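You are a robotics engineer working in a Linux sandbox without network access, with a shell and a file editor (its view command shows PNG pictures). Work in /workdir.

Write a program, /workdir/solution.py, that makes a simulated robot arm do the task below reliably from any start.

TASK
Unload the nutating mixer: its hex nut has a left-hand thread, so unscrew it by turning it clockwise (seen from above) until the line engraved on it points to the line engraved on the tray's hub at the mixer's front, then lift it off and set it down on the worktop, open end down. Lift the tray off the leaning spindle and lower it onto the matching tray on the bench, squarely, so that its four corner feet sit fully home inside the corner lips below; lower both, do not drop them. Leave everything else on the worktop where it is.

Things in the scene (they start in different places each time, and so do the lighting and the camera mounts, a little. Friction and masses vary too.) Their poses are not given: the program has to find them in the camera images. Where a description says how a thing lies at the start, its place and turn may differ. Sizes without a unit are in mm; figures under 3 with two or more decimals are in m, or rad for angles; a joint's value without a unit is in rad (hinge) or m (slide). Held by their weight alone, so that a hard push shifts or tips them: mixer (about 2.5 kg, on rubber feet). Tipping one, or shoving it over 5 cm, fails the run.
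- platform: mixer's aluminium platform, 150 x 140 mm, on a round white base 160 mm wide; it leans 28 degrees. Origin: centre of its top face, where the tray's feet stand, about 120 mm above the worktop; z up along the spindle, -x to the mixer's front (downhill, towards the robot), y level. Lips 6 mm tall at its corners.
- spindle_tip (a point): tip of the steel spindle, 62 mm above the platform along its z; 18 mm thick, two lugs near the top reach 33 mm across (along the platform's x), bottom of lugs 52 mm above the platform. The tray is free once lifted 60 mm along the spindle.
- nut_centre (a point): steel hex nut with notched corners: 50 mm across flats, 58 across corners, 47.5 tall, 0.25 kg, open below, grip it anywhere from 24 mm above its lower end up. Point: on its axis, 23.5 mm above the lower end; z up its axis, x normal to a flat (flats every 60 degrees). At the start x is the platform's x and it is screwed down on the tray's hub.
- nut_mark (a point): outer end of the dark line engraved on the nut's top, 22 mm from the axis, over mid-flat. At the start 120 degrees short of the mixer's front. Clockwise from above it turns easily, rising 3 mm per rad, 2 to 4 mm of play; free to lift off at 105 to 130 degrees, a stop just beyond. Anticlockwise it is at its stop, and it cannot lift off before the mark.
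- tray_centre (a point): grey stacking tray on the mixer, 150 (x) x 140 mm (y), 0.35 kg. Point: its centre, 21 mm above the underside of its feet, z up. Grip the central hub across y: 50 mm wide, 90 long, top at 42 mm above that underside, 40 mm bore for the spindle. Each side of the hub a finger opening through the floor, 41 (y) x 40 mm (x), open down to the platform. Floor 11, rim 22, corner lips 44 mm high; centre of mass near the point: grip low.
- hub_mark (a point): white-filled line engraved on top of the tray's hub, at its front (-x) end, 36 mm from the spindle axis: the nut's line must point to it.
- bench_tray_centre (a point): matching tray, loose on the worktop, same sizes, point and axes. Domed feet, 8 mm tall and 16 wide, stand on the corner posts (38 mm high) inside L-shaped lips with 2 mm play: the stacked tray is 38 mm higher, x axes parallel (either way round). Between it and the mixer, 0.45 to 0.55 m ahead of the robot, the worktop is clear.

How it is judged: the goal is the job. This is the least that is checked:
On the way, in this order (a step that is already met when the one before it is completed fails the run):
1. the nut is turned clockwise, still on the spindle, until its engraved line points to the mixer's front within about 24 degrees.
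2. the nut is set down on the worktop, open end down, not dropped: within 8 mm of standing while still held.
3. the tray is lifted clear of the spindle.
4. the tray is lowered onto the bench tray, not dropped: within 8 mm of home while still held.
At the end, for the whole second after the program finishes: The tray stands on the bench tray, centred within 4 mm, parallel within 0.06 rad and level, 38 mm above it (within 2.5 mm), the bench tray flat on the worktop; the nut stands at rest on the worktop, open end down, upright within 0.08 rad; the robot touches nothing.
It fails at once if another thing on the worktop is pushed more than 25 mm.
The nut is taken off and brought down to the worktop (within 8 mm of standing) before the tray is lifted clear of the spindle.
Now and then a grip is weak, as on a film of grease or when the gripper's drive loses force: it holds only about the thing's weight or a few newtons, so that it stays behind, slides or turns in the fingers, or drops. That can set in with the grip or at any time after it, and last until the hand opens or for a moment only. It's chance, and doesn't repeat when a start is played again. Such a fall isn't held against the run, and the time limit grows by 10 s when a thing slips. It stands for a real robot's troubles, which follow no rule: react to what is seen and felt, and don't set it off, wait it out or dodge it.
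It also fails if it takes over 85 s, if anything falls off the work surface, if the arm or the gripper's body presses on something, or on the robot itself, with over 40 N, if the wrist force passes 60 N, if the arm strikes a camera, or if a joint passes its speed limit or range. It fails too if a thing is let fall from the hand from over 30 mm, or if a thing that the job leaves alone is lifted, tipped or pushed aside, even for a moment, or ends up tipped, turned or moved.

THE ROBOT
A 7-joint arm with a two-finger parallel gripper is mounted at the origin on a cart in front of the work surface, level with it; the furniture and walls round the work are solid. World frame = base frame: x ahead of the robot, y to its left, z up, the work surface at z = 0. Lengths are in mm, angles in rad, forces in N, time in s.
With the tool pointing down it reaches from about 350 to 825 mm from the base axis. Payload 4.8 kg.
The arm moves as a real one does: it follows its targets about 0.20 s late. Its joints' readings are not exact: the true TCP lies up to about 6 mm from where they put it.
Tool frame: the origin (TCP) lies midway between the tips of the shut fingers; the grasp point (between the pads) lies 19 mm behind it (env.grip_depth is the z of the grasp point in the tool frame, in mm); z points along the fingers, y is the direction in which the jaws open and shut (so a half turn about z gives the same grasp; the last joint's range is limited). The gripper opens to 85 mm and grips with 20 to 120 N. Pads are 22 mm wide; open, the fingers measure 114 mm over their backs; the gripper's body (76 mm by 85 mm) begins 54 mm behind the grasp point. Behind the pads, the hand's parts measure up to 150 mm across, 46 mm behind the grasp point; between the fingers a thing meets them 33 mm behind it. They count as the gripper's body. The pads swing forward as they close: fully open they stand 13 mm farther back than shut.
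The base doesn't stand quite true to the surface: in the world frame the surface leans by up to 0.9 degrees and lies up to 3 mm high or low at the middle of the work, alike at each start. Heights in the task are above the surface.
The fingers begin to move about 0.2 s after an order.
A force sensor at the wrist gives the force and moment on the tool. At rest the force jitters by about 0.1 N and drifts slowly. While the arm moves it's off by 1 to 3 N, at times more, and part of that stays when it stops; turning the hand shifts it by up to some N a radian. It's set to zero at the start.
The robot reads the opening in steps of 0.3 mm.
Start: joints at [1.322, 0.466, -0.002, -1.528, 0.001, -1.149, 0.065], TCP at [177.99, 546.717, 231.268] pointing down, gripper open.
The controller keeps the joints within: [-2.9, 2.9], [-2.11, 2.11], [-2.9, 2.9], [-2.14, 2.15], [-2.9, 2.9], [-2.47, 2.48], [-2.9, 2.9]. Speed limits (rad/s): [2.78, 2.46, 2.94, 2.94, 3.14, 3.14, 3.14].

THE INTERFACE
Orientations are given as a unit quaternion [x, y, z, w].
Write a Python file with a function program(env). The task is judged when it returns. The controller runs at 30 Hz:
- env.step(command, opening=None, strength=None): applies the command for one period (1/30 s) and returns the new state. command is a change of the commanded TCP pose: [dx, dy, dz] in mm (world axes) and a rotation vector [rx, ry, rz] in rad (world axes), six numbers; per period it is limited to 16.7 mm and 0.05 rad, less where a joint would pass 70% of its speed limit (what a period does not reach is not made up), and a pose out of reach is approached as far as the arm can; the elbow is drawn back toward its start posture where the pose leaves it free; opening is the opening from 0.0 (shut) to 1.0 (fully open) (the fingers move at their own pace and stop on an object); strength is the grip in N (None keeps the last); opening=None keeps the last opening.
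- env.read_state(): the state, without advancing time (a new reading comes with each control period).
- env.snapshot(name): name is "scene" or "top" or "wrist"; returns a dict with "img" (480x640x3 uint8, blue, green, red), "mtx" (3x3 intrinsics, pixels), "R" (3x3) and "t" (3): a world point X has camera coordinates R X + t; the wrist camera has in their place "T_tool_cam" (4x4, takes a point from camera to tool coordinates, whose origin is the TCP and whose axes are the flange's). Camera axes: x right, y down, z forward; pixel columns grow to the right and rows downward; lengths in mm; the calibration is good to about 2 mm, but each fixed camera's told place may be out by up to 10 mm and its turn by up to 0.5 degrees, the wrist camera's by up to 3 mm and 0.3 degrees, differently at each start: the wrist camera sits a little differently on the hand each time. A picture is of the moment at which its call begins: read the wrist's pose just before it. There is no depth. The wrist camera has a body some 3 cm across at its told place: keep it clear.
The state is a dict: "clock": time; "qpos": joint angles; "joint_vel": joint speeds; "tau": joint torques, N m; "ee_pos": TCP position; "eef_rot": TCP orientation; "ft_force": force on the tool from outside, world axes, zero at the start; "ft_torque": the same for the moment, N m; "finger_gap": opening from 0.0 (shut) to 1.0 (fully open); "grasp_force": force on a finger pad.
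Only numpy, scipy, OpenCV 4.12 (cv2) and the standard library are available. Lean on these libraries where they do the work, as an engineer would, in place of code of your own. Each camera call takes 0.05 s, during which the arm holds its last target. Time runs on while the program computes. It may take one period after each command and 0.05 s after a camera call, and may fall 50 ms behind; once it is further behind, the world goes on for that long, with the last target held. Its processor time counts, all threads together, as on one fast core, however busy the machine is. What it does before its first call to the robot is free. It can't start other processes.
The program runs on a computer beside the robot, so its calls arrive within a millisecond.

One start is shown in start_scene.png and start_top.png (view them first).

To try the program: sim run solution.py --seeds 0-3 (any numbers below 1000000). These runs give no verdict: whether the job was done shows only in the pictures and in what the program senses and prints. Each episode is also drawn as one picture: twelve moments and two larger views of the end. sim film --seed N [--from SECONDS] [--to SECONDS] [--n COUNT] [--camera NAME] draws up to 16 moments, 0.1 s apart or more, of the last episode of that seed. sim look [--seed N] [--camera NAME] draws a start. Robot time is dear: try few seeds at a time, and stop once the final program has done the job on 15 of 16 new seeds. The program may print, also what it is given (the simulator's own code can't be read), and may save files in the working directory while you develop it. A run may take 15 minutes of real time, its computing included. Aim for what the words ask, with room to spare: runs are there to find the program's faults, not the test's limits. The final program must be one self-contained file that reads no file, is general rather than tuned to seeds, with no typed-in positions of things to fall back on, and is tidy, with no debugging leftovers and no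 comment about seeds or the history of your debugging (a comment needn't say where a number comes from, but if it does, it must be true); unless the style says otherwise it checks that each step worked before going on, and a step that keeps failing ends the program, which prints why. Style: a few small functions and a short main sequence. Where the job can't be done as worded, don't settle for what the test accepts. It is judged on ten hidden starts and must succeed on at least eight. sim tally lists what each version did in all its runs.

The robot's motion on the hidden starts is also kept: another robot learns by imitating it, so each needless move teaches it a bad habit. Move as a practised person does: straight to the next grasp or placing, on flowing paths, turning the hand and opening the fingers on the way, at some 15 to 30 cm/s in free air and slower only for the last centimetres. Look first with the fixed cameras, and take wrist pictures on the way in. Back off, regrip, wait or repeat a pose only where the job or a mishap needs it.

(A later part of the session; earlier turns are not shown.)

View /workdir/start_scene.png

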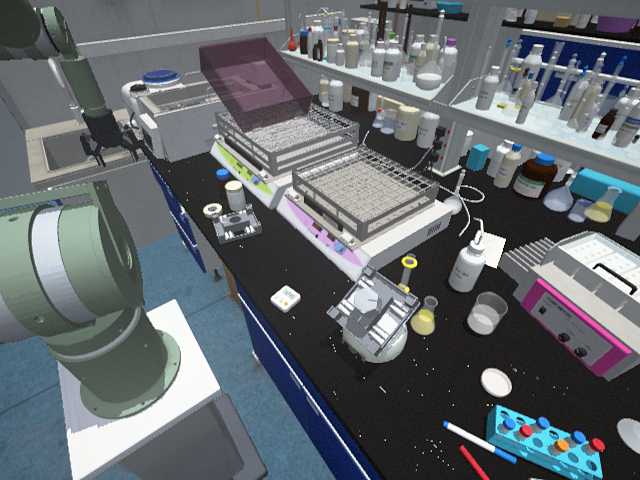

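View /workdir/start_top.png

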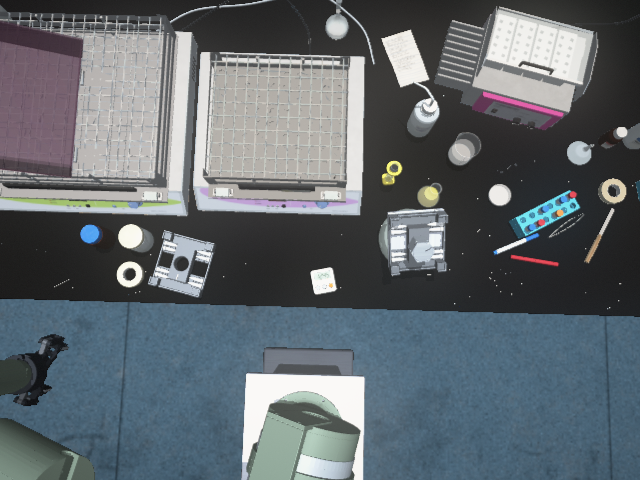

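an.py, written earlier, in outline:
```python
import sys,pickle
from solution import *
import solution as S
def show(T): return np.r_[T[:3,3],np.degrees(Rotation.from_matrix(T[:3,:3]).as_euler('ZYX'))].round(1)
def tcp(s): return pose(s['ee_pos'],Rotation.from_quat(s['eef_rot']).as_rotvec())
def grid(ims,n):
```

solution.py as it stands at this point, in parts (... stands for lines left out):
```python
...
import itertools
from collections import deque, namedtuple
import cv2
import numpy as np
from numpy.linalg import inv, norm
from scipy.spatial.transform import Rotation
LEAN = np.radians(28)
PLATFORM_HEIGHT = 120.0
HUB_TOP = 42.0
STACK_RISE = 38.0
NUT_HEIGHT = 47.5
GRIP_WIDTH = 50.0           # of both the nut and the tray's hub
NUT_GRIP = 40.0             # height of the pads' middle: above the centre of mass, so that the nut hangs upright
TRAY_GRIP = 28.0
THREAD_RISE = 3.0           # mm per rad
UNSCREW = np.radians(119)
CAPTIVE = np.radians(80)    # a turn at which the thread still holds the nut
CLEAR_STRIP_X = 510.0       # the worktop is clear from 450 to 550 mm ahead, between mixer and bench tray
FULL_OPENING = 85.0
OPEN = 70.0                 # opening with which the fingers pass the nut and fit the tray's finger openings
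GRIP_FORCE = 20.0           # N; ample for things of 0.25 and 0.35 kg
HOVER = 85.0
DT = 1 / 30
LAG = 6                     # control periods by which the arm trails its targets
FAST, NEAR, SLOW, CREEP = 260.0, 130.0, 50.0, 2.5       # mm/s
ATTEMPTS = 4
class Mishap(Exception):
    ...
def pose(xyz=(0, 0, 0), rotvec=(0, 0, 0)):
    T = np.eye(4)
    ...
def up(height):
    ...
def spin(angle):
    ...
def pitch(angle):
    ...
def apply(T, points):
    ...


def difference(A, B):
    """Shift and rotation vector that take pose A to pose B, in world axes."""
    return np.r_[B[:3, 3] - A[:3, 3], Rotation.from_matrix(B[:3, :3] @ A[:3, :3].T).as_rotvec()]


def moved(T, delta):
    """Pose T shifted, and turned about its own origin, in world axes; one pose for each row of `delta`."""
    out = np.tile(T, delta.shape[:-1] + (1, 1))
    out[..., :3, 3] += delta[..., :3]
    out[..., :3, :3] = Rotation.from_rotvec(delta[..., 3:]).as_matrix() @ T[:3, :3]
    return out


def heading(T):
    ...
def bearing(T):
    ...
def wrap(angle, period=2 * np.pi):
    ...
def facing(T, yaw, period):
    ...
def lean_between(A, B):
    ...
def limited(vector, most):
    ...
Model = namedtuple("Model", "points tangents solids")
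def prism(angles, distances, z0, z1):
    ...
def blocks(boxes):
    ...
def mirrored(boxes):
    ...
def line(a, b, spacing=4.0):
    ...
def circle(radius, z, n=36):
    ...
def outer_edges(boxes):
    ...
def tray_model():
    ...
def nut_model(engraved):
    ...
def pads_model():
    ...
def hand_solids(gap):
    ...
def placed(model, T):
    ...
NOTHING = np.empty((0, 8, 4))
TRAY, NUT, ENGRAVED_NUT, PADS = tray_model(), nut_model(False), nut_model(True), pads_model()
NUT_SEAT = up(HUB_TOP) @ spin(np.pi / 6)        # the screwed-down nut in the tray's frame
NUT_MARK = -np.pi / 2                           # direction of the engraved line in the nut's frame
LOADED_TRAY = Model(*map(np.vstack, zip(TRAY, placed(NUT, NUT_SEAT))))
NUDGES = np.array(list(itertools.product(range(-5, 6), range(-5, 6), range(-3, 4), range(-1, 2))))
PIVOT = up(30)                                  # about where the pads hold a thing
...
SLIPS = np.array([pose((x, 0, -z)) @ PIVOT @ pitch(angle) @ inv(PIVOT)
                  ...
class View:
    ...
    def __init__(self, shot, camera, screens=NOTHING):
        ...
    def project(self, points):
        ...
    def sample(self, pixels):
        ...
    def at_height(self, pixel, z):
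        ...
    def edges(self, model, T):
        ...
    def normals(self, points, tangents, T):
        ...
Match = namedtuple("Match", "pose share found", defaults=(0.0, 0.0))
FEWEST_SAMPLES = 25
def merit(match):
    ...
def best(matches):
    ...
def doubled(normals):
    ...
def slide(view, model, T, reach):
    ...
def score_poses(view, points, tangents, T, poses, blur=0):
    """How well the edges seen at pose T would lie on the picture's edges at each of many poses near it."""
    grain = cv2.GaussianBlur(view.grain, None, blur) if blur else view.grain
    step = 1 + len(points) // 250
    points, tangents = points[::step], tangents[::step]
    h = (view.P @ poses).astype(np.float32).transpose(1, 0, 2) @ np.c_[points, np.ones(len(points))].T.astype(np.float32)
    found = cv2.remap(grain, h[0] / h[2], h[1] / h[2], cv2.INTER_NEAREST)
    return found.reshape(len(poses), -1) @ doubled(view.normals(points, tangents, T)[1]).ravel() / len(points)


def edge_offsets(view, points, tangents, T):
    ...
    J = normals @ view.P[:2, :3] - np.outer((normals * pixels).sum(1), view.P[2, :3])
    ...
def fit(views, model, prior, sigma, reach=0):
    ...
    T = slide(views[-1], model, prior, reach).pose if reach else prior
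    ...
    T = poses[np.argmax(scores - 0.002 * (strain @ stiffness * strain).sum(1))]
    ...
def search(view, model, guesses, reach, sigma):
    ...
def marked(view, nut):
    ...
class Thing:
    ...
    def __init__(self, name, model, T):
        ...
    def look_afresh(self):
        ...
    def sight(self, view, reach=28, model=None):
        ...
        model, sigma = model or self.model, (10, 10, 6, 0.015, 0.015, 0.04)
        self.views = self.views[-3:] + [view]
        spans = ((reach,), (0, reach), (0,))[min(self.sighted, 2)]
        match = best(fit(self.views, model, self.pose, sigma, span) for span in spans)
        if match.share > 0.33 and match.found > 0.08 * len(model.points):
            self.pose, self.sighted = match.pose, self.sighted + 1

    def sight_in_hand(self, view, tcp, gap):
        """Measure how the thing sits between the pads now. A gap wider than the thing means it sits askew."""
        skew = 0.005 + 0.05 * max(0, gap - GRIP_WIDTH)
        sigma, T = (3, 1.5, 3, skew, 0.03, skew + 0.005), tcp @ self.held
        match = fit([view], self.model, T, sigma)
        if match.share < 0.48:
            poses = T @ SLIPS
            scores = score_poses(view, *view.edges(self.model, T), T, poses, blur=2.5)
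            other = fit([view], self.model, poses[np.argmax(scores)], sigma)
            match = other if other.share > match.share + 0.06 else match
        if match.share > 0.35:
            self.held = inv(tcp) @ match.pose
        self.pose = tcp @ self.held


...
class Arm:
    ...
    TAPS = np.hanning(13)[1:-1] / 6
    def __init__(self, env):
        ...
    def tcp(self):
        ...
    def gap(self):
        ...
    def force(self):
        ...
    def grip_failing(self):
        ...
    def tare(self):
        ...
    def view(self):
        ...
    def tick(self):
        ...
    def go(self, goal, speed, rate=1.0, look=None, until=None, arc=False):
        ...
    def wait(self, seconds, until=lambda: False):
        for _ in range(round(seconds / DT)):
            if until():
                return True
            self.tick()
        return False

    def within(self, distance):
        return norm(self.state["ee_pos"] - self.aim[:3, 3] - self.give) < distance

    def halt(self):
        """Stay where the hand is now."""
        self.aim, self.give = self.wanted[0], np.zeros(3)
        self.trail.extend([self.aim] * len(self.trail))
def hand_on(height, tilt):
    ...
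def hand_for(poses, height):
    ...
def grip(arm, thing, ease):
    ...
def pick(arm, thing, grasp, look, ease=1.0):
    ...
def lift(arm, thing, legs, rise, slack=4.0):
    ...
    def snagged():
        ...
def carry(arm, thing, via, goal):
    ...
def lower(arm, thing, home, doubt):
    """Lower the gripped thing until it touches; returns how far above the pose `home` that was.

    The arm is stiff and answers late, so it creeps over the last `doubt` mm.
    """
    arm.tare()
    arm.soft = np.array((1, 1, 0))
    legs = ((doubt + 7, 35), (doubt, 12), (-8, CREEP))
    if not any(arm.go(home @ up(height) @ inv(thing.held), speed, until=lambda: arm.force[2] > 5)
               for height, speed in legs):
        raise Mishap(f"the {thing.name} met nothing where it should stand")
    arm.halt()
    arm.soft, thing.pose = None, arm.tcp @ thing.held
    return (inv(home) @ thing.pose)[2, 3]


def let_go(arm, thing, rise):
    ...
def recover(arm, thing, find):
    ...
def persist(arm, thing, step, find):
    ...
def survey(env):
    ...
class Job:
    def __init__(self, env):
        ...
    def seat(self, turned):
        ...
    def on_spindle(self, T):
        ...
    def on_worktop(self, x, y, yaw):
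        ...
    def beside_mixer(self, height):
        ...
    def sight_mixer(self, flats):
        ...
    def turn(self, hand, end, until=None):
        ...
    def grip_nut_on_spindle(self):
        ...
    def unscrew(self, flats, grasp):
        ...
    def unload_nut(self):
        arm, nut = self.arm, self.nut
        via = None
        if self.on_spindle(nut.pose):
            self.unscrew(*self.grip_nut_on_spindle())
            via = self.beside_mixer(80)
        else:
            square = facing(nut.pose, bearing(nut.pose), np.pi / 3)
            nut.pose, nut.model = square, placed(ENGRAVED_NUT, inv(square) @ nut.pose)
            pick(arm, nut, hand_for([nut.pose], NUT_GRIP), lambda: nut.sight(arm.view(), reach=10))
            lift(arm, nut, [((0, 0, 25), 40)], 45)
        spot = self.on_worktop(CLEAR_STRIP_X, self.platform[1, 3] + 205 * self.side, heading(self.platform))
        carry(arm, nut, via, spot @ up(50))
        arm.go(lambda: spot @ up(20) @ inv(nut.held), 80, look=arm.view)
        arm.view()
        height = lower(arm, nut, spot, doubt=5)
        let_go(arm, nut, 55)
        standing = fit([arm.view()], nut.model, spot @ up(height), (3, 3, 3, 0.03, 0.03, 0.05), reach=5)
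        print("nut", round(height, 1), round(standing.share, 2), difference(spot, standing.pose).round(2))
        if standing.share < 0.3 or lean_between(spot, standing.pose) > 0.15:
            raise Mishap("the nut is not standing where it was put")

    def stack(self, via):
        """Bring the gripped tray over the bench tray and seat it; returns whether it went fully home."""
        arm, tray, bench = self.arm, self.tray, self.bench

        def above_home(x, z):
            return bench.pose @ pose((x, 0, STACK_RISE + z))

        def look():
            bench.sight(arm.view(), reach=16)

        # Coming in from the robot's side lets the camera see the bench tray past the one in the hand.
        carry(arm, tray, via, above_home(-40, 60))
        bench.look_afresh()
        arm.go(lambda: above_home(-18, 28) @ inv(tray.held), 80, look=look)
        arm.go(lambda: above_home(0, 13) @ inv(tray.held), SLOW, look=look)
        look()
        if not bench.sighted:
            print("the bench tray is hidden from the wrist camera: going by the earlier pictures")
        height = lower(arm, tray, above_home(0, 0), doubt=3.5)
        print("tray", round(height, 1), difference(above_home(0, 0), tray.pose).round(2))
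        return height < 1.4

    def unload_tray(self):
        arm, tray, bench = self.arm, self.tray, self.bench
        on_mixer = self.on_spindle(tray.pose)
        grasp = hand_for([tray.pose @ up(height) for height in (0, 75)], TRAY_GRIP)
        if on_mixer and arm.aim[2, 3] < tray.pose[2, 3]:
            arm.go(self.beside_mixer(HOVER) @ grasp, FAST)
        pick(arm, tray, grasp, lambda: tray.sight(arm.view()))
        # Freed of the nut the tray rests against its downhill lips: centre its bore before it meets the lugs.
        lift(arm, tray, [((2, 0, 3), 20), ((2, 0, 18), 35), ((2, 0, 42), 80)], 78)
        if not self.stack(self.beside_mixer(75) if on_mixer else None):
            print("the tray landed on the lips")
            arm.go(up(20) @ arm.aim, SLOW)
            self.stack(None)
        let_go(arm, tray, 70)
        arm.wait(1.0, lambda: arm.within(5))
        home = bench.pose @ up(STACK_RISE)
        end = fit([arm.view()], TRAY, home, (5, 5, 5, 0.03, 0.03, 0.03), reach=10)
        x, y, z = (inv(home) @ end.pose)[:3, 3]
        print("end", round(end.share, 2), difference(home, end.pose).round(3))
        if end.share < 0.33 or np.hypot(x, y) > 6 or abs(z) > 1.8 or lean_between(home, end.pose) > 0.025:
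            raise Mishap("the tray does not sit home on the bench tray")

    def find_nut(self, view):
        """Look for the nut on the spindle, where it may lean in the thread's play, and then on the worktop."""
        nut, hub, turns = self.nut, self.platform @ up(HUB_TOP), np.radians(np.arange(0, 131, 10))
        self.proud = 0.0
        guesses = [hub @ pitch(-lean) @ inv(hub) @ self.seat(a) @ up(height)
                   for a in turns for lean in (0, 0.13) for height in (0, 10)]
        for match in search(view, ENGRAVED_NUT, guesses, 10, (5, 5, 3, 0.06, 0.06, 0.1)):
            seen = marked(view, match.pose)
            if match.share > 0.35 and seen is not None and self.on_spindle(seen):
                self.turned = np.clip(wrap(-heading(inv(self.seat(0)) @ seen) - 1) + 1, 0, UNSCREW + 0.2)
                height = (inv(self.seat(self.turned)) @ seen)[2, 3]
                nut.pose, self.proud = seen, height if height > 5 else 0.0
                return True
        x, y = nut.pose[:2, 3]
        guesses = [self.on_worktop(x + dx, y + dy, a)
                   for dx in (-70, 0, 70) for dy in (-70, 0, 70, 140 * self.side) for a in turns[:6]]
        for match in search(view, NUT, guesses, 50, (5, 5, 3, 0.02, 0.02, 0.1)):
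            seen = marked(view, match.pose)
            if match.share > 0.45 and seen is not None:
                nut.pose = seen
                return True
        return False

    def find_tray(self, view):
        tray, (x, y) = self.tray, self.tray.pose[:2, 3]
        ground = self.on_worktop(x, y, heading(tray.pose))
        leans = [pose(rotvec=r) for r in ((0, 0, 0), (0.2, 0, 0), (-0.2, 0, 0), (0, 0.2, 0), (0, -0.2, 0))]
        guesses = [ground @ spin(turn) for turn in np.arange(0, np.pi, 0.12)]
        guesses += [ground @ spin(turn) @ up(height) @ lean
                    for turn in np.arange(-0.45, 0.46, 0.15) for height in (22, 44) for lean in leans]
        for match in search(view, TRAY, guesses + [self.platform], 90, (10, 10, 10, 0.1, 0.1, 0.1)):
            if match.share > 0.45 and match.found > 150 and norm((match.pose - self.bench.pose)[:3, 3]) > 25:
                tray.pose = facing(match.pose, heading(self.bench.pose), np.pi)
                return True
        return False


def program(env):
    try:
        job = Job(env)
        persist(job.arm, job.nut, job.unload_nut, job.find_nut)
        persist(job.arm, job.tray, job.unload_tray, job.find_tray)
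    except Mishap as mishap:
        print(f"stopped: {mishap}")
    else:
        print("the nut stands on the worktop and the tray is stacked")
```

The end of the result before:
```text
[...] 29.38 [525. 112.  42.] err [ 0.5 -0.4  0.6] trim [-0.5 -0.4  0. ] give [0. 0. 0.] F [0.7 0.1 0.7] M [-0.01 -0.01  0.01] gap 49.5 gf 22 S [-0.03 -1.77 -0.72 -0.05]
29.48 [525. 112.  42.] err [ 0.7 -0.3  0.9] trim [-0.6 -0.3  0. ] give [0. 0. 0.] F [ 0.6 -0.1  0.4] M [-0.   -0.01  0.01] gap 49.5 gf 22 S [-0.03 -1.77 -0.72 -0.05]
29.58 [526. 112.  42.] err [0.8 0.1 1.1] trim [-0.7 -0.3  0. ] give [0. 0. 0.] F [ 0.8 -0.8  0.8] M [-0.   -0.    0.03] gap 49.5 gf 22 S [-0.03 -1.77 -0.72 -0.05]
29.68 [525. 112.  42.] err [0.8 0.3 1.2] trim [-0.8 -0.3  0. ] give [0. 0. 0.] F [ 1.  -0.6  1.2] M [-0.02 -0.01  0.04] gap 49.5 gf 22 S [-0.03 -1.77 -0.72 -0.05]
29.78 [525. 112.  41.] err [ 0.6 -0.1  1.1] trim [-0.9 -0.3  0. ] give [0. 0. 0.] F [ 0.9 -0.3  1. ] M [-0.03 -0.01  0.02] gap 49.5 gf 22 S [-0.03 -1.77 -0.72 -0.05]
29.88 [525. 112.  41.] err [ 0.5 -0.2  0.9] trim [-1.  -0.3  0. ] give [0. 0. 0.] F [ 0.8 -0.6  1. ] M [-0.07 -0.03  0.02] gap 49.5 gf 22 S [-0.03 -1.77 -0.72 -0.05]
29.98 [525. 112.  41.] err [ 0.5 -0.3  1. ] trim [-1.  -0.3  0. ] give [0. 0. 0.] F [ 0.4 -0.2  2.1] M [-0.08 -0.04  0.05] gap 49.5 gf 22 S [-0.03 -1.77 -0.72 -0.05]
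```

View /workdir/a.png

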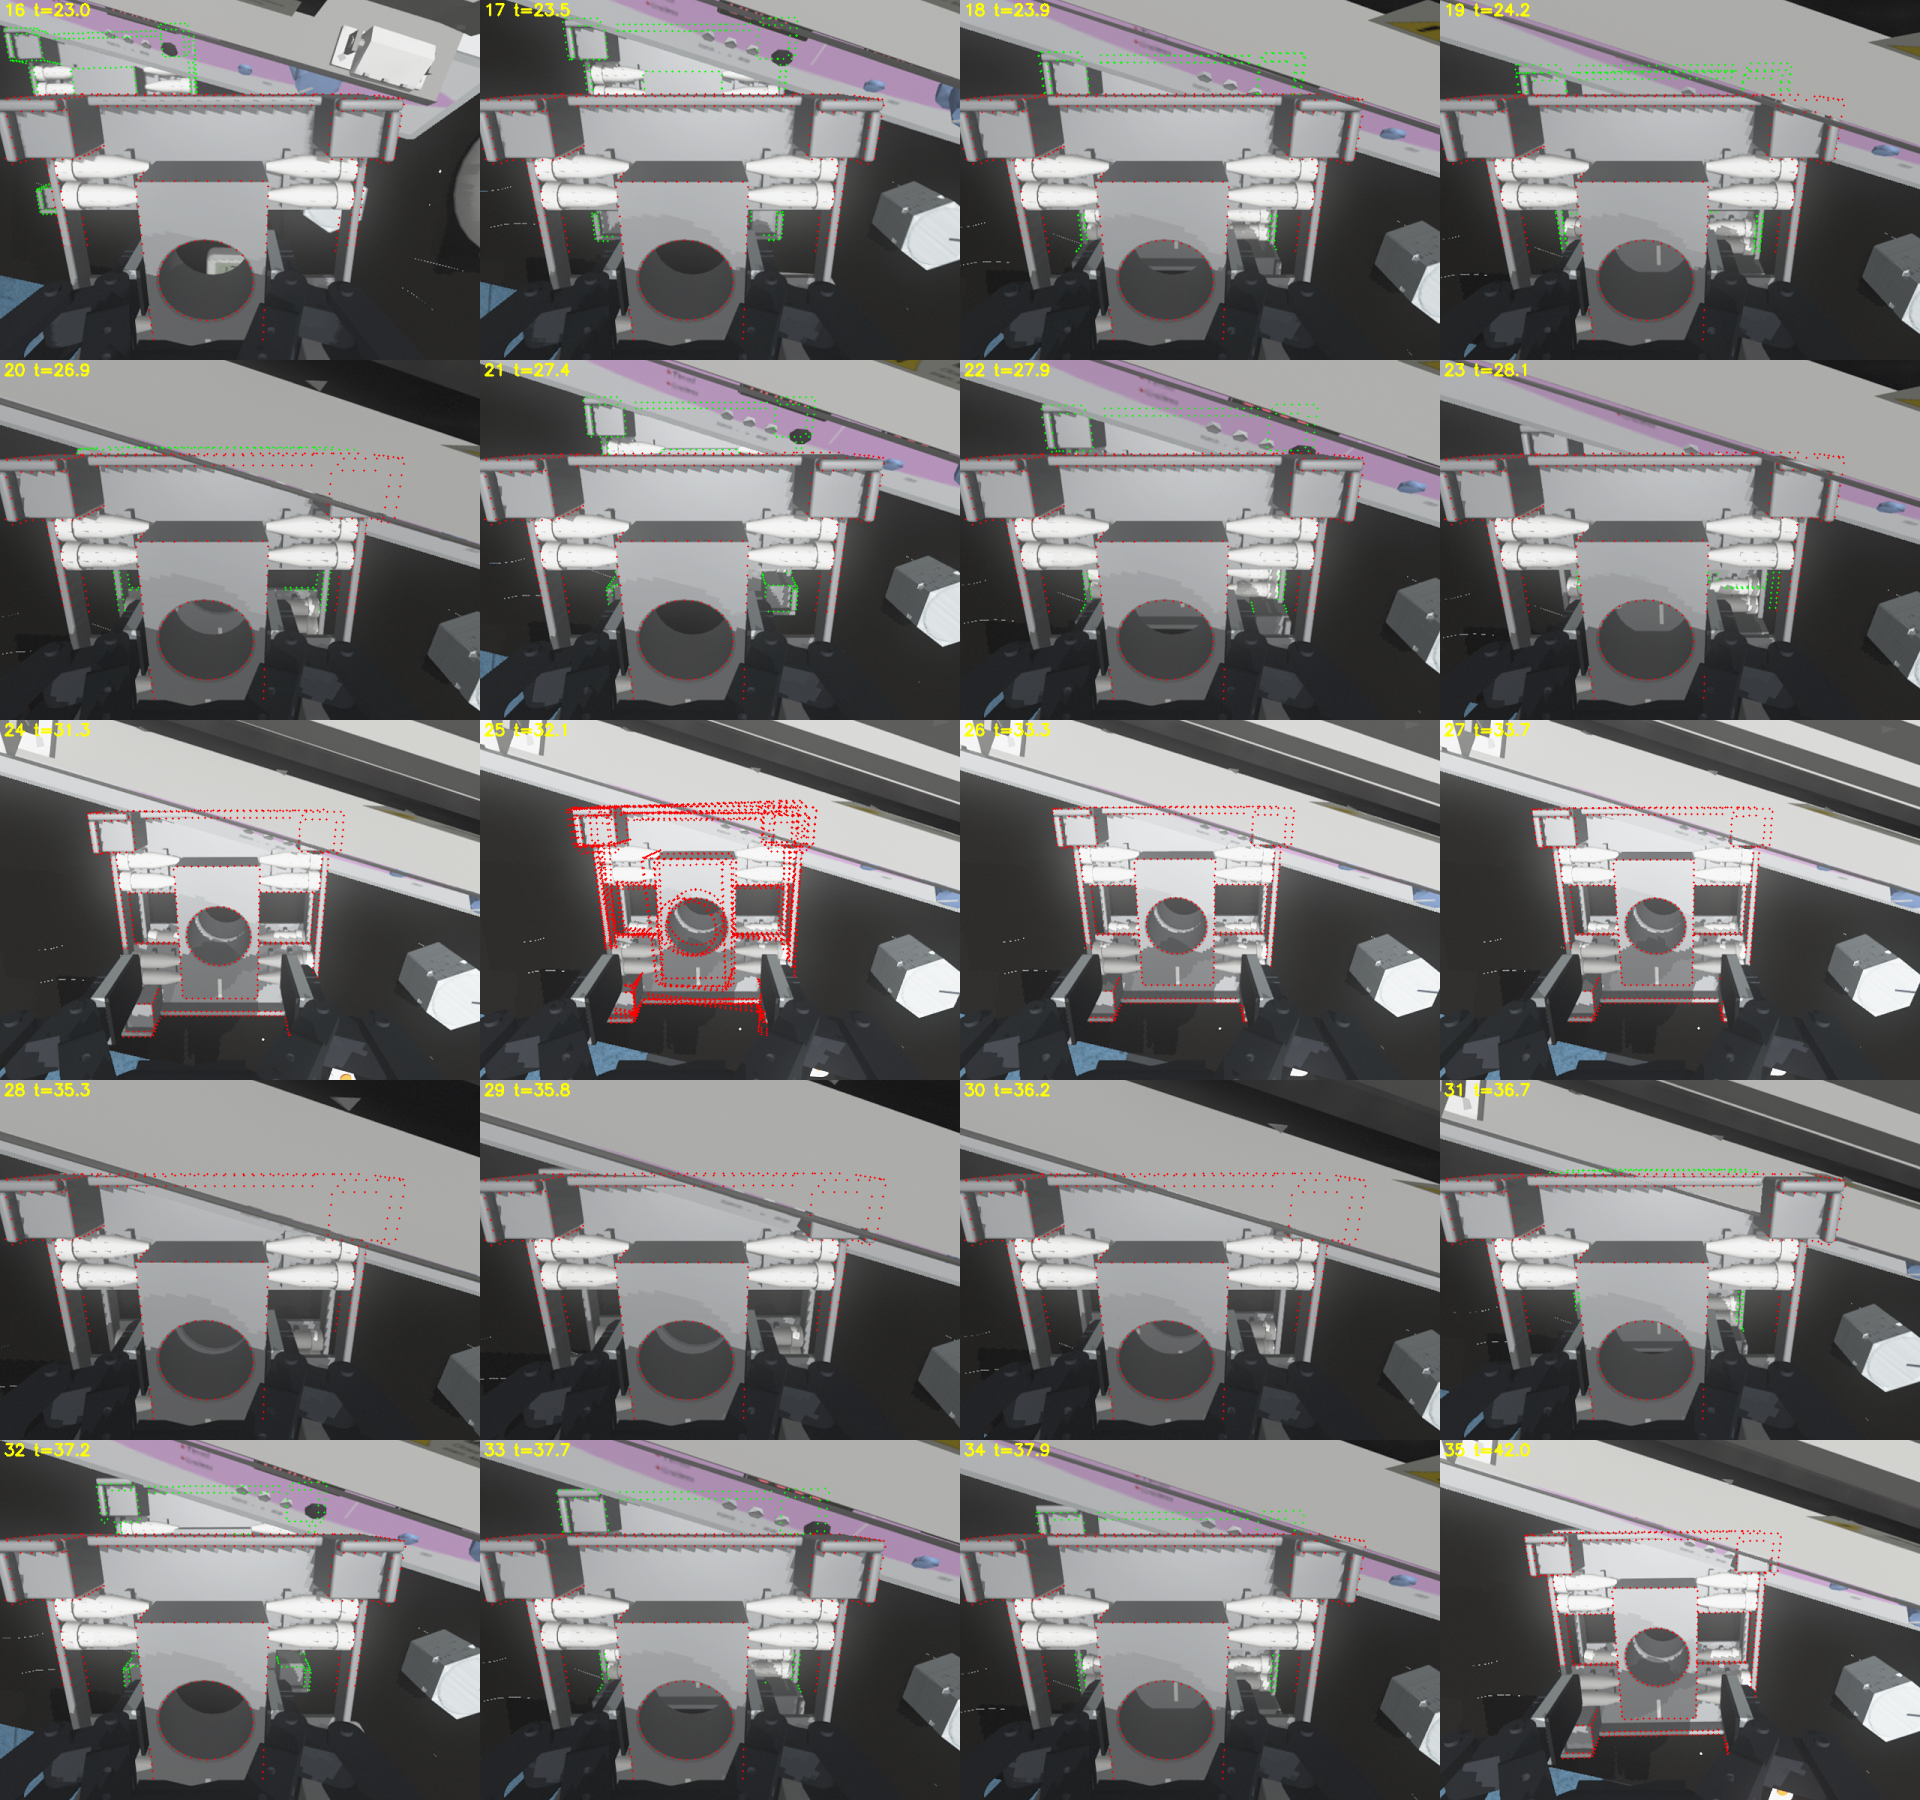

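```bash
cd /workdir && cat > t23.py <<'E'
from an import *
def sight(self,view,reach,mode):
    model, sigma = self.model, (10, 10, 6, 0.015, 0.015, 0.04)
    self.views = self.views[-3:] + [view]
    spans = ((reach,), (0, reach), (0,))[min(self.sighted, 2)]
    if mode: spans=((0, reach), (0, reach), (0,))[min(self.sighted, 2)]
    match = best(fit(self.views, model, self.pose, sigma, span) for span in spans)
    near=norm((match.pose-self.pose)[:3,3])<6
    ok=match.share > (0.22 if near and mode else 0.33) and match.found > 0.08 * len(model.points)
    if ok: self.pose, self.sighted = match.pose, self.sighted + 1
    return ok,match
for s in [9,7,6,103,100,0,101,102,104,105,2,5,11,14]:
    L=load(s);F=L['fits']
    tr=[k for k,f in enumerate(F) if f[1]=='TRAY' and f[6][1]==1.5]
    ben=[f for f in F[tr[0]:] if f[1]=='TRAY' and f[6][:3]==(10,10,6)]
    ends=[f for f in F if f[1]=='TRAY' and f[6][:3]==(5,5,5)]
    if not ends: continue
    end=ends[0][5][0]@up(-38)
    P=[f for f in F if f[1]=='LOADED_TRAY'][-1][5][0];g=P@pitch(LEAN)@up(-120)
    nut=[f for f in F if f[1]=='NUT' and f[6][:3]==(3,3,3)][-1][4]
    print(s,'plane err',(inv(g)@end)[2,3].round(1),'nut touch',(inv(g)@nut)[2,3].round(1),'prior',(inv(end)@ben[0][4])[:3,3].round(1))
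    shots=list(dict((f[0],f) for f in ben).values())[:4]
    for mode in (0,1):
        th=Thing('b',TRAY,ben[0][4]);o=[]
        for f in shots:
            ok,m=sight(th,View(L['shots'][f[0]][2],f[2],f[3]),16,mode);o.append(f"{'+' if ok else '-'}{m.share:.2f}")
        print('    ',mode,' '.join(o),show(inv(end)@th.pose))
E
python3 t23.py
```

```text
9 plane err -2.6 nut touch 0.2 prior [ 1.5 -3.4  0.9]
     0 +0.33 -0.28 -0.28 -0.26 [ 0.2  0.6 -2.   0.1 -0.3  0.5]
     1 +0.33 +0.28 +0.27 +0.27 [ 1.6 -2.4  0.8 -0.  -1.3 -0.1]
6 plane err -2.8 nut touch 0.7 prior [ 4.4 -6.4  0. ]
     0 +0.74 +0.68 +0.68 +0.68 [ 0.1 -0.5  0.2 -0.1 -0.1 -0.1]
     1 +0.74 +0.68 +0.68 +0.68 [ 0.1 -0.5  0.2 -0.1 -0.1 -0.1]
103 plane err -2.7 nut touch 0.1 prior [ 0.8 -1.3  0.2]
     0 +0.69 +0.63 +0.64 +0.65 [ 0.5 -0.4  0.7 -0.  -0.3 -0.3]
     1 +0.69 +0.63 +0.64 +0.65 [ 0.5 -0.4  0.7 -0.  -0.3 -0.3]
100 plane err -2.8 nut touch 0.5 prior [-0.1 -5.3  1. ]
     0 +0.55 +0.52 +0.55 +0.57 [ 0.7 -0.6 -1.   0.1 -0.   0.1]
     1 +0.56 +0.52 +0.55 +0.57 [ 0.8 -0.6 -1.1  0.1 -0.   0. ]
0 plane err -1.5 nut touch 0.8 prior [-0.9 -5.2 -0.7]
     0 +0.68 +0.63 +0.64 +0.66 [ 0.9 -0.6  0.2 -0.1 -0.2  0. ]
     1 +0.68 +0.63 +0.64 +0.66 [ 0.9 -0.6  0.2 -0.1 -0.2  0. ]
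101 plane err -1.8 nut touch 2.2 prior [19.2 -1.2  3.1]
     0 +0.72 +0.61 +0.47 +0.37 [18.8  0.4  3.4  0.  -1.4 -0.2]
     1 +0.72 +0.61 +0.47 +0.37 [18.8  0.4  3.4  0.  -1.4 -0.2]
Traceback (most recent call last):
  File "/workdir/t23.py", line 21, in <module>
    print(s,'plane err',(inv(g)@end)[2,3].round(1),'nut touch',(inv(g)@nut)[2,3].round(1),'prior',(inv(end)@ben[0][4])[:3,3].round(1))
                                                                                                            ~~~^^^
IndexError: list index out of range
```

```bash
cd /workdir && sed -i 's/    model, sigma = self.model, (10, 10, 6, 0.015, 0.015, 0.04)/    model, sigma = self.model, [(10, 10, 6, 0.015, 0.015, 0.04),(10, 10, 6, 0.015, 0.015, 0.04),(10,10,1.5,.005,.005,.04),(5,5,.7,.003,.003,.02)][mode]/; s/for mode in (0,1)/for mode in (0,1,2,3)/; s/    nut=\[f for f in F.*/    nut=g/; s/\[9,7,6,103,100,0,101,102,104,105,2,5,11,14\]/[9,7,6,103,100,0,102,104,105,2,5,11,14]/' t23.py; python3 t23.py
```

```text
9 plane err -2.6 nut touch 0.0 prior [ 1.5 -3.4  0.9]
     0 +0.33 -0.28 -0.28 -0.26 [ 0.2  0.6 -2.   0.1 -0.3  0.5]
     1 +0.33 +0.28 +0.27 +0.27 [ 1.6 -2.4  0.8 -0.  -1.3 -0.1]
     2 +0.32 +0.29 +0.27 +0.27 [ 1.4 -2.3  0.6  0.  -0.8  0.1]
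     3 +0.33 +0.28 +0.26 +0.27 [ 1.3 -2.3  0.6  0.1 -0.5  0.1]
6 plane err -2.8 nut touch 0.0 prior [ 4.4 -6.4  0. ]
     0 +0.74 +0.68 +0.68 +0.68 [ 0.1 -0.5  0.2 -0.1 -0.1 -0.1]
     1 +0.74 +0.68 +0.68 +0.68 [ 0.1 -0.5  0.2 -0.1 -0.1 -0.1]
     2 +0.73 +0.70 +0.67 +0.68 [ 0.1 -0.5  0.2 -0.1 -0.1 -0.1]
     3 +0.72 +0.67 +0.67 +0.68 [ 0.2 -0.5  0.2 -0.1 -0.2 -0.2]
103 plane err -2.7 nut touch 0.0 prior [ 0.8 -1.3  0.2]
     0 +0.69 +0.63 +0.64 +0.65 [ 0.5 -0.4  0.7 -0.  -0.3 -0.3]
     1 +0.69 +0.63 +0.64 +0.65 [ 0.5 -0.4  0.7 -0.  -0.3 -0.3]
     2 +0.70 +0.63 +0.64 +0.65 [ 0.5 -0.4  0.7 -0.  -0.3 -0.2]
     3 +0.69 +0.64 +0.64 +0.65 [ 0.5 -0.4  0.7  0.  -0.3 -0.2]
100 plane err -2.8 nut touch -0.0 prior [-0.1 -5.3  1. ]
     0 +0.55 +0.52 +0.55 +0.57 [ 0.7 -0.6 -1.   0.1 -0.   0.1]
     1 +0.56 +0.52 +0.55 +0.57 [ 0.8 -0.6 -1.1  0.1 -0.   0. ]
     2 +0.54 +0.51 +0.55 +0.57 [ 0.8 -0.7 -1.   0.1 -0.1 -0. ]
     3 +0.51 +0.51 +0.54 +0.57 [ 0.8 -0.7 -1.1  0.1 -0.2 -0.3]
0 plane err -1.5 nut touch -0.0 prior [-0.9 -5.2 -0.7]
     0 +0.68 +0.63 +0.64 +0.66 [ 0.9 -0.6  0.2 -0.1 -0.2  0. ]
     1 +0.68 +0.63 +0.64 +0.66 [ 0.9 -0.6  0.2 -0.1 -0.2  0. ]
     2 +0.66 +0.63 +0.64 +0.66 [ 0.9 -0.6  0.2 -0.1 -0.2 -0.1]
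     3 +0.65 +0.61 +0.64 +0.66 [ 0.9 -0.7  0.2 -0.2 -0.3 -0.3]
Traceback (most recent call last):
  File "/workdir/t23.py", line 21, in <module>
    print(s,'plane err',(inv(g)@end)[2,3].round(1),'nut touch',(inv(g)@nut)[2,3].round(1),'prior',(inv(end)@ben[0][4])[:3,3].round(1))
                                                                                                            ~~~^^^
IndexError: list index out of range
```

```bash
cd /workdir && python3 - <<'E'
t=open('tail.py').read()
def rep(a,b):
    global t
    assert t.count(a)==1,a
    t=t.replace(a,b)
a=t.index("    def sight(self");b=t.index("    def sight_in_hand")
t=t[:a]+'''    def sight(self, view, reach=28, model=None, sigma=(10, 10, 6, 0.015, 0.015, 0.04)):
        """Add a wrist picture, and correct the pose to what all those taken on this approach show."""
        model = model or self.model
        self.views = self.views[-3:] + [view]
        spans = (0, reach) if self.sighted < 2 else (0,)
        match = best(fit(self.views, model, self.pose, sigma, span) for span in spans)
        needed = 0.22 if distance(match.pose, self.pose) < 6 else 0.33      # a jump takes more evidence
        if match.share > needed and match.found > 0.08 * len(model.points):
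            self.pose, self.sighted = match.pose, self.sighted + 1

'''+t[b:]
rep("bench.sight(arm.view(), reach=16)","bench.sight(arm.view(), reach=16, sigma=(10, 10, 1.5, 0.005, 0.005, 0.04))")
rep("norm((match.pose - self.bench.pose)[:3, 3]) > 25","distance(match.pose, self.bench.pose) > 25")
rep("    def within(self, distance):\n        return norm(self.state[\"ee_pos\"] - self.aim[:3, 3] - self.give) < distance","    def within(self, tolerance):\n        return distance(self.tcp, pose(self.give) @ self.aim) < tolerance")
rep('''until=lambda: arm.force[2] > 5)
               for height, speed in legs):
        raise Mishap(f"the {thing.name} met nothing where it should stand")
    arm.halt()
    arm.soft, thing.pose = None, arm.tcp @ thing.held
    return (inv(home) @ thing.pose)[2, 3]
''','''until=lambda: arm.force[2] > 4)
               for height, speed in legs):
        arm.view()      # it may have touched down unfelt, sliding in the fingers
    arm.halt()
    arm.soft, thing.pose = None, arm.tcp @ thing.held
    height = (inv(home) @ thing.pose)[2, 3]
    if height < -6:
        raise Mishap(f"the {thing.name} met nothing where it should stand")
    return height
''')
rep('''        print("nut", round(height, 1), round(standing.share, 2), difference(spot, standing.pose).round(2))
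''','')
rep('''            raise Mishap("the nut is not standing where it was put")
''','''            raise Mishap("the nut is not standing where it was put")
        print(f"the nut stands on the worktop, leaning {lean_between(spot, standing.pose):.3f} rad")
''')
rep('''        height = lower(arm, tray, above_home(0, 0), doubt=3.5)
        print("tray", round(height, 1), difference(above_home(0, 0), tray.pose).round(2))
        return height < 1.4
''','''        return lower(arm, tray, above_home(0, 0), doubt=3.5) < 1.6
''')
rep('''        lift(arm, tray, [((2, 0, 3), 20), ((2, 0, 18), 35), ((2, 0, 42), 80)], 78)
''','''        uphill = 2 * on_mixer
        lift(arm, tray, [((uphill, 0, z), speed) for z, speed in ((3, 20), (18, 35), (42, 80))], 78)
''')
a=t.index("        arm.wait(1.0, lambda: arm.within(5))");b=t.index("    def find_nut(")
t=t[:a]+'''        self.check_stack()

    def check_stack(self):
        self.arm.wait(1.0, lambda: self.arm.within(5))
        home = self.bench.pose @ up(STACK_RISE)
        seen = fit([self.arm.view()], TRAY, home, (5, 5, 5, 0.03, 0.03, 0.03), reach=10)
        x, y, z = (inv(home) @ seen.pose)[:3, 3]
        off_centre, lean = np.hypot(x, y), lean_between(home, seen.pose)
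        if seen.share < 0.33 or off_centre > 6 or abs(z) > 1.8 or lean > 0.025:
            raise Mishap("the tray does not sit home on the bench tray")
        print(f"the tray is stacked, {off_centre:.1f} mm off centre, {z:+.1f} mm high, leaning {lean:.3f} rad")

'''+t[b:]
rep('''    else:
        print("the nut stands on the worktop and the tray is stacked")
''','')
rep('''    h = (view.P @ poses).astype(np.float32).transpose(1, 0, 2) @ np.c_[points, np.ones(len(points))].T.astype(np.float32)
''','''    projections = (view.P @ poses).astype(np.float32).transpose(1, 0, 2)
    h = projections @ np.c_[points, np.ones(len(points))].T.astype(np.float32)
''')
open('tail.py','w').write(t)
h=open('head.py').read()
h=h.replace("def moved(","def distance(A, B):\n    return norm(A[:3, 3] - B[:3, 3])\n\n\ndef moved(")
open('head.py','w').write(h)
E
cat head.py tail.py > solution.py; awk 'length>120{print FILENAME": "FNR": "length}' solution.py; python3 -m pyflakes solution.py 2>&1 | head; wc -l solution.py; sed -n '/^# -* handling/,$p' solution.py
```

```text
solution.py:799:20: local variable 'bench' is assigned to but never used
868 solution.py
# ---------------------------------------------------------------- handling

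def hand_on(height, tilt):
    """The tool's pose on a nut or tray, leaning towards its +x."""
    return up(height) @ pitch(tilt) @ up(-20) @ pose(rotvec=(np.pi, 0, 0))


def hand_for(poses, height):
    """The least leaning grasp that keeps the wrist from folding in too near the shoulder at these poses."""
    for tilt in np.radians(np.arange(0, 25, 2)):
        wrists = [apply(T @ hand_on(height, tilt), np.array((0, 0, -365))) for T in poses]
        if norm(np.subtract(wrists, (0, 0, 347)), axis=1).min() > 425:
            break
    return hand_on(height, tilt)


def grip(arm, thing, ease):
    """Close gently on a thing. The pads swing forward as they close, so the hand rises by `ease` as they meet it."""
    arm.tare()
    arm.soft = np.ones(3)
    for spare in range(7, -3, -1):
        arm.opening = GRIP_WIDTH + spare
        arm.give += thing.pose[:3, 2] * ease / 4 * (spare < 2)
        arm.tick()
    arm.opening = 0
    arm.wait(0.8, lambda: not arm.grip_failing() and arm.gap < GRIP_WIDTH + 2)
    if abs(arm.gap - GRIP_WIDTH) > 4:
        raise Mishap(f"the fingers closed to {arm.gap:.0f} mm on the {thing.name}")
    arm.load, thing.held = thing, inv(arm.tcp) @ thing.pose
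    thing.held[1, 3] = 0


def pick(arm, thing, grasp, look, ease=1.0):
    """Come down on a thing, correcting its pose on the way in, and grip it."""
    arm.opening = OPEN
    thing.look_afresh()
    arm.go(thing.pose @ up(HOVER) @ grasp, FAST, arc=True)
    arm.go(lambda: thing.pose @ up(45) @ grasp, NEAR, look=look)
    look()
    if not thing.sighted:
        arm.wait(0.6)
        look()
    if not thing.sighted:
        raise Mishap(f"the wrist camera does not see the {thing.name}")
    arm.tare()
    for height, speed in ((15, NEAR), (0, SLOW)):
        if arm.go(thing.pose @ up(height) @ grasp, speed, until=lambda: norm(arm.force) > 12):
            raise Mishap(f"the fingers touched something on their way to the {thing.name}")
    arm.opening = GRIP_WIDTH + 11
    if not arm.wait(2.5, lambda: arm.within(3)):
        raise Mishap(f"the arm does not reach the {thing.name}")
    grip(arm, thing, ease)


def lift(arm, thing, legs, rise, slack=4.0):
    """Ease the gripped thing up along (offset, speed) legs, see that it comes along, and lift it to `rise`.

    If it snags, the grip fails, or it slips by more than `slack`, it is put back.
    """
    axes, hand, before = thing.pose[:3, :3], arm.aim, thing.held
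    axis, start, pull = axes[:, 2], pose(arm.give) @ hand, deque([0], 3)

    def snagged():
        pull.append(-arm.force @ axis)
        return min(pull) > 14

    for offset, speed in legs:
        stopped = arm.go(pose(axes @ offset) @ hand, speed, until=lambda: snagged() or arm.grip_failing())
        arm.view()
        slip = difference(hand @ before @ PIVOT, hand @ thing.held @ PIVOT)
        if stopped or norm(slip[:3]) > slack or norm(slip[3:]) > 0.1:
            arm.halt()
            arm.go(pose(axis * (1 + max(0, -slip[:3] @ axis))) @ start, 20, until=lambda: arm.force @ axis > 4)
            arm.wait(0.4, lambda: arm.force @ axis > 4)
            raise Mishap(f"the {thing.name} {'snagged' if min(pull) > 14 else 'was not held firmly'} as it was lifted")
    arm.go(pose(axis * (rise - legs[-1][0][2])) @ arm.aim, NEAR)
    arm.soft = None


def carry(arm, thing, via, goal):
    """Take the gripped thing to a pose, by way of another's place if one is given, turning it as it goes."""
    here = arm.aim @ thing.held
    if via is not None:
        way = moved(here, 0.55 * difference(here, goal))
        way[:3, 3] = via[:3, 3]
        arm.go(way @ inv(thing.held), FAST, rate=1.1)
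    arm.go(goal @ inv(thing.held), FAST, rate=1.1)


def lower(arm, thing, home, doubt):
    """Lower the gripped thing until it touches; returns how far above the pose `home` that was.

    The arm is stiff and answers late, so it creeps over the last `doubt` mm.
    """
    arm.tare()
    arm.soft = np.array((1, 1, 0))
    legs = ((doubt + 7, 35), (doubt, 12), (-8, CREEP))
    if not any(arm.go(home @ up(height) @ inv(thing.held), speed, until=lambda: arm.force[2] > 4)
               for height, speed in legs):
        arm.view()      # it may have touched down unfelt, sliding in the fingers
    arm.halt()
    arm.soft, thing.pose = None, arm.tcp @ thing.held
    height = (inv(home) @ thing.pose)[2, 3]
    if height < -6:
        raise Mishap(f"the {thing.name} met nothing where it should stand")
    return height


def let_go(arm, thing, rise):
    """Open the fingers and draw them back along the thing's axis."""
    arm.opening, arm.load, arm.soft = OPEN, None, None
    arm.wait(0.8, lambda: arm.gap > GRIP_WIDTH + 2)
    arm.go(pose(thing.pose[:3, 2] * rise) @ arm.aim, NEAR)


def recover(arm, thing, find):
    """After a mishap, open the hand and find the thing again: from close by, or else from overhead."""
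    arm.halt()
    if arm.load:
        thing.pose = arm.tcp @ thing.held
    let_go(arm, thing, max(0, HOVER - (inv(thing.pose) @ arm.aim)[2, 3]))
    arm.wait(0.6)
    if find(arm.view()):
        return
    x, y, z = thing.pose[:3, 3]
    arm.go(pose((max(x - 20, 430), y, max(z + 110, 230))) @ hand_on(TRAY_GRIP, 0), FAST)
    arm.wait(0.6)
    if not find(arm.view()):
        raise Mishap(f"the {thing.name} is not to be seen standing anywhere near where it was lost")


def persist(arm, thing, step, find):
    """Do a step of the job, taking it up again after a mishap."""
    for attempts_left in reversed(range(ATTEMPTS)):
        try:
            return step()
        except Mishap as mishap:
            print(f"{arm.state['clock']:.1f} s: {mishap}")
            if attempts_left:
                recover(arm, thing, find)
    raise Mishap(f"the {thing.name} could not be unloaded in {ATTEMPTS} attempts")


# ---------------------------------------------------------------- the job

def survey(env):
    """Poses of the tray on the mixer and of the bench tray, from the top camera."""
    shot = env.snapshot("top")
    top = View(shot, inv(np.r_[np.c_[shot["R"], shot["t"]], [(0, 0, 0, 1)]]))
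    sigma, stand = (10, 10, 0.1, 0.001, 0.001, 0.1), up(PLATFORM_HEIGHT) @ pitch(-LEAN)
    guesses = [pose((530, y, 0)) @ spin(yaw) for y in (-230, 230) for yaw in np.radians(np.arange(-36, 37, 6))]
    mixer = search(top, placed(LOADED_TRAY, stand), guesses, 210, sigma)[0]
    bench = search(top, TRAY, [T for T in guesses if T[1, 3] * mixer.pose[1, 3] < 0], 210, sigma)[0]
    if min(mixer.share, bench.share) < 0.4:
        raise Mishap("the top camera does not show both the mixer and the bench tray")
    return mixer.pose @ stand, bench.pose


class Job:
    def __init__(self, env):
        self.platform, bench = survey(env)
        self.arm = Arm(env)
        self.tray, self.bench = Thing("tray", TRAY, self.platform), Thing("bench tray", TRAY, bench)
        self.turned, self.proud = 0.0, 0.0      # how far the nut is unscrewed, and sits above its thread
        self.nut = Thing("nut", NUT, self.seat(0))
        self.side = np.sign(bench[1, 3] - self.platform[1, 3])

    def seat(self, turned):
        return self.platform @ NUT_SEAT @ up(THREAD_RISE * turned + self.proud) @ spin(-turned)

    def on_spindle(self, T):
        x, y, z = (inv(self.platform) @ T)[:3, 3]
        return np.hypot(x, y) < 15 and -10 < z < 70

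    def on_worktop(self, x, y, yaw):
        """A pose on the worktop, whose plane is known from the mixer standing on it."""
        ground = self.platform @ pitch(LEAN) @ up(-PLATFORM_HEIGHT)
        local = apply(inv(ground), np.array((x, y, ground[2, 3])))
        return ground @ pose((*local[:2], 0)) @ spin(yaw - heading(ground))

    def beside_mixer(self, height):
        """Level with a point above the platform, but clear of its side that faces the bench tray."""
        return self.platform @ pose((30, 155 * self.side, height)) @ pitch(0.7 * LEAN)

    def sight_mixer(self, flats):
        self.tray.sight(self.arm.view(), model=LOADED_TRAY)
        if not self.bench.sighted:     # the top camera is out by about as much at the bench tray
            self.bench.pose = pose((self.tray.pose - self.platform)[:3, 3]) @ self.bench.pose
        self.platform = self.tray.pose
        self.nut.pose, self.nut.sighted = self.seat(self.turned) @ flats, self.tray.sighted

    def turn(self, hand, end, until=None):
        """Turn the nut along its thread, a little high in the play so that it is not pressed down."""
        for angle in np.linspace(self.turned, end, 13)[1:]:
            if self.arm.go(self.seat(angle) @ up(2.0 if angle == UNSCREW else 0.7) @ hand, SLOW, 0.85, until=until):
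                raise Mishap("the grip failed as the nut was turned")
            self.turned = angle
        self.arm.wait(0.25)

    def grip_nut_on_spindle(self):
        """Returns the turn from the nut's seat to the flats that are gripped, and the hand's pose on them."""
        arm, nut, bench = self.arm, self.nut, self.bench
        # Of the three pairs of flats, take the one that has the hand facing away from the robot in mid-turn.
        outward = bearing(self.platform) - heading(self.platform)
        flats = spin(np.pi / 3 * round((outward + UNSCREW / 2 - np.pi / 6) / (np.pi / 3)))
        grasp = hand_for([self.seat(angle) @ flats for angle in (self.turned, UNSCREW)], NUT_GRIP)
        nut.pose, nut.model = self.seat(self.turned) @ flats, placed(ENGRAVED_NUT, inv(flats))
        arm.opening = OPEN
        self.tray.look_afresh()
        if bearing(arm.tcp) > bearing(bench.pose) > bearing(nut.pose):     # the way leads over the bench tray
            arm.go(nut.pose @ up(HOVER) @ grasp, FAST, arc=True, until=lambda: bearing(arm.tcp) < bearing(bench.pose))
            bench.sight(arm.view())
        pick(arm, nut, grasp, lambda: self.sight_mixer(flats), ease=0.3)
        return flats, grasp

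    def unscrew(self, flats, grasp):
        arm, nut = self.arm, self.nut
        try:
            self.turn(flats @ grasp, UNSCREW, until=arm.grip_failing)
            seen = marked(arm.view(), nut.pose)
            nut.pose = self.seat(UNSCREW) @ flats
            if arm.gap > GRIP_WIDTH + 3 or seen is not None and abs(heading(inv(self.seat(UNSCREW)) @ seen)) > 0.3:
                raise Mishap("the nut did not turn to the mark")
            lift(arm, nut, [((0, 0, 12), 25), ((0, 0, 19), 35)], 42, slack=2.5)
        except Mishap:
            # A free nut may topple off the leaning spindle, so it is screwed back a little before letting go.
            if self.turned > CAPTIVE and arm.gap > GRIP_WIDTH - 4:
                self.turn(inv(self.seat(self.turned) @ up(2.5)) @ arm.aim, CAPTIVE)
            raise

    def unload_nut(self):
        arm, nut = self.arm, self.nut
        via = None
        if self.on_spindle(nut.pose):
            self.unscrew(*self.grip_nut_on_spindle())
            via = self.beside_mixer(80)
        else:
            square = facing(nut.pose, bearing(nut.pose), np.pi / 3)
            nut.pose, nut.model = square, placed(ENGRAVED_NUT, inv(square) @ nut.pose)
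            pick(arm, nut, hand_for([nut.pose], NUT_GRIP), lambda: nut.sight(arm.view(), reach=10))
            lift(arm, nut, [((0, 0, 25), 40)], 45)
        spot = self.on_worktop(CLEAR_STRIP_X, self.platform[1, 3] + 205 * self.side, heading(self.platform))
        carry(arm, nut, via, spot @ up(50))
        arm.go(lambda: spot @ up(20) @ inv(nut.held), 80, look=arm.view)
        arm.view()
        height = lower(arm, nut, spot, doubt=5)
        let_go(arm, nut, 55)
        standing = fit([arm.view()], nut.model, spot @ up(height), (3, 3, 3, 0.03, 0.03, 0.05), reach=5)
        if standing.share < 0.3 or lean_between(spot, standing.pose) > 0.15:
            raise Mishap("the nut is not standing where it was put")
        print(f"the nut stands on the worktop, leaning {lean_between(spot, standing.pose):.3f} rad")

    def stack(self, via):
        """Bring the gripped tray over the bench tray and seat it; returns whether it went fully home."""
        arm, tray, bench = self.arm, self.tray, self.bench

        def above_home(x, z):
            return bench.pose @ pose((x, 0, STACK_RISE + z))

        def look():
            bench.sight(arm.view(), reach=16, sigma=(10, 10, 1.5, 0.005, 0.005, 0.04))

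        # Coming in from the robot's side lets the camera see the bench tray past the one in the hand.
        carry(arm, tray, via, above_home(-40, 60))
        bench.look_afresh()
        arm.go(lambda: above_home(-18, 28) @ inv(tray.held), 80, look=look)
        arm.go(lambda: above_home(0, 13) @ inv(tray.held), SLOW, look=look)
        look()
        if not bench.sighted:
            print("the bench tray is hidden from the wrist camera: going by the earlier pictures")
        return lower(arm, tray, above_home(0, 0), doubt=3.5) < 1.6

    def unload_tray(self):
        arm, tray, bench = self.arm, self.tray, self.bench
        on_mixer = self.on_spindle(tray.pose)
        grasp = hand_for([tray.pose @ up(height) for height in (0, 75)], TRAY_GRIP)
        if on_mixer and arm.aim[2, 3] < tray.pose[2, 3]:
            arm.go(self.beside_mixer(HOVER) @ grasp, FAST)
        pick(arm, tray, grasp, lambda: tray.sight(arm.view()))
        # Freed of the nut the tray rests against its downhill lips: centre its bore before it meets the lugs.
        uphill = 2 * on_mixer
        lift(arm, tray, [((uphill, 0, z), speed) for z, speed in ((3, 20), (18, 35), (42, 80))], 78)
        if not self.stack(self.beside_mixer(75) if on_mixer else None):
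            print("the tray landed on the lips")
            arm.go(up(20) @ arm.aim, SLOW)
            self.stack(None)
        let_go(arm, tray, 70)
        self.check_stack()

    def check_stack(self):
        self.arm.wait(1.0, lambda: self.arm.within(5))
        home = self.bench.pose @ up(STACK_RISE)
        seen = fit([self.arm.view()], TRAY, home, (5, 5, 5, 0.03, 0.03, 0.03), reach=10)
        x, y, z = (inv(home) @ seen.pose)[:3, 3]
        off_centre, lean = np.hypot(x, y), lean_between(home, seen.pose)
        if seen.share < 0.33 or off_centre > 6 or abs(z) > 1.8 or lean > 0.025:
            raise Mishap("the tray does not sit home on the bench tray")
        print(f"the tray is stacked, {off_centre:.1f} mm off centre, {z:+.1f} mm high, leaning {lean:.3f} rad")

    def find_nut(self, view):
        """Look for the nut on the spindle, where it may lean in the thread's play, and then on the worktop."""
        nut, hub, turns = self.nut, self.platform @ up(HUB_TOP), np.radians(np.arange(0, 131, 10))
        self.proud = 0.0
        guesses = [hub @ pitch(-lean) @ inv(hub) @ self.seat(a) @ up(height)
                   for a in turns for lean in (0, 0.13) for height in (0, 10)]
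        for match in search(view, ENGRAVED_NUT, guesses, 10, (5, 5, 3, 0.06, 0.06, 0.1)):
            seen = marked(view, match.pose)
            if match.share > 0.35 and seen is not None and self.on_spindle(seen):
                self.turned = np.clip(wrap(-heading(inv(self.seat(0)) @ seen) - 1) + 1, 0, UNSCREW + 0.2)
                height = (inv(self.seat(self.turned)) @ seen)[2, 3]
                nut.pose, self.proud = seen, height if height > 5 else 0.0
                return True
        x, y = nut.pose[:2, 3]
        guesses = [self.on_worktop(x + dx, y + dy, a)
                   for dx in (-70, 0, 70) for dy in (-70, 0, 70, 140 * self.side) for a in turns[:6]]
        for match in search(view, NUT, guesses, 50, (5, 5, 3, 0.02, 0.02, 0.1)):
            seen = marked(view, match.pose)
            if match.share > 0.45 and seen is not None:
                nut.pose = seen
                return True
        return False

    def find_tray(self, view):
        tray, (x, y) = self.tray, self.tray.pose[:2, 3]
        ground = self.on_worktop(x, y, heading(tray.pose))
        leans = [pose(rotvec=r) for r in ((0, 0, 0), (0.2, 0, 0), (-0.2, 0, 0), (0, 0.2, 0), (0, -0.2, 0))]
        guesses = [ground @ spin(turn) for turn in np.arange(0, np.pi, 0.12)]
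        guesses += [ground @ spin(turn) @ up(height) @ lean
                    for turn in np.arange(-0.45, 0.46, 0.15) for height in (22, 44) for lean in leans]
        for match in search(view, TRAY, guesses + [self.platform], 90, (10, 10, 10, 0.1, 0.1, 0.1)):
            if match.share > 0.45 and match.found > 150 and distance(match.pose, self.bench.pose) > 25:
                tray.pose = facing(match.pose, heading(self.bench.pose), np.pi)
                return True
        return False


def program(env):
    try:
        job = Job(env)
        persist(job.arm, job.nut, job.unload_nut, job.find_nut)
        persist(job.arm, job.tray, job.unload_tray, job.find_tray)
    except Mishap as mishap:
        print(f"stopped: {mishap}")
```

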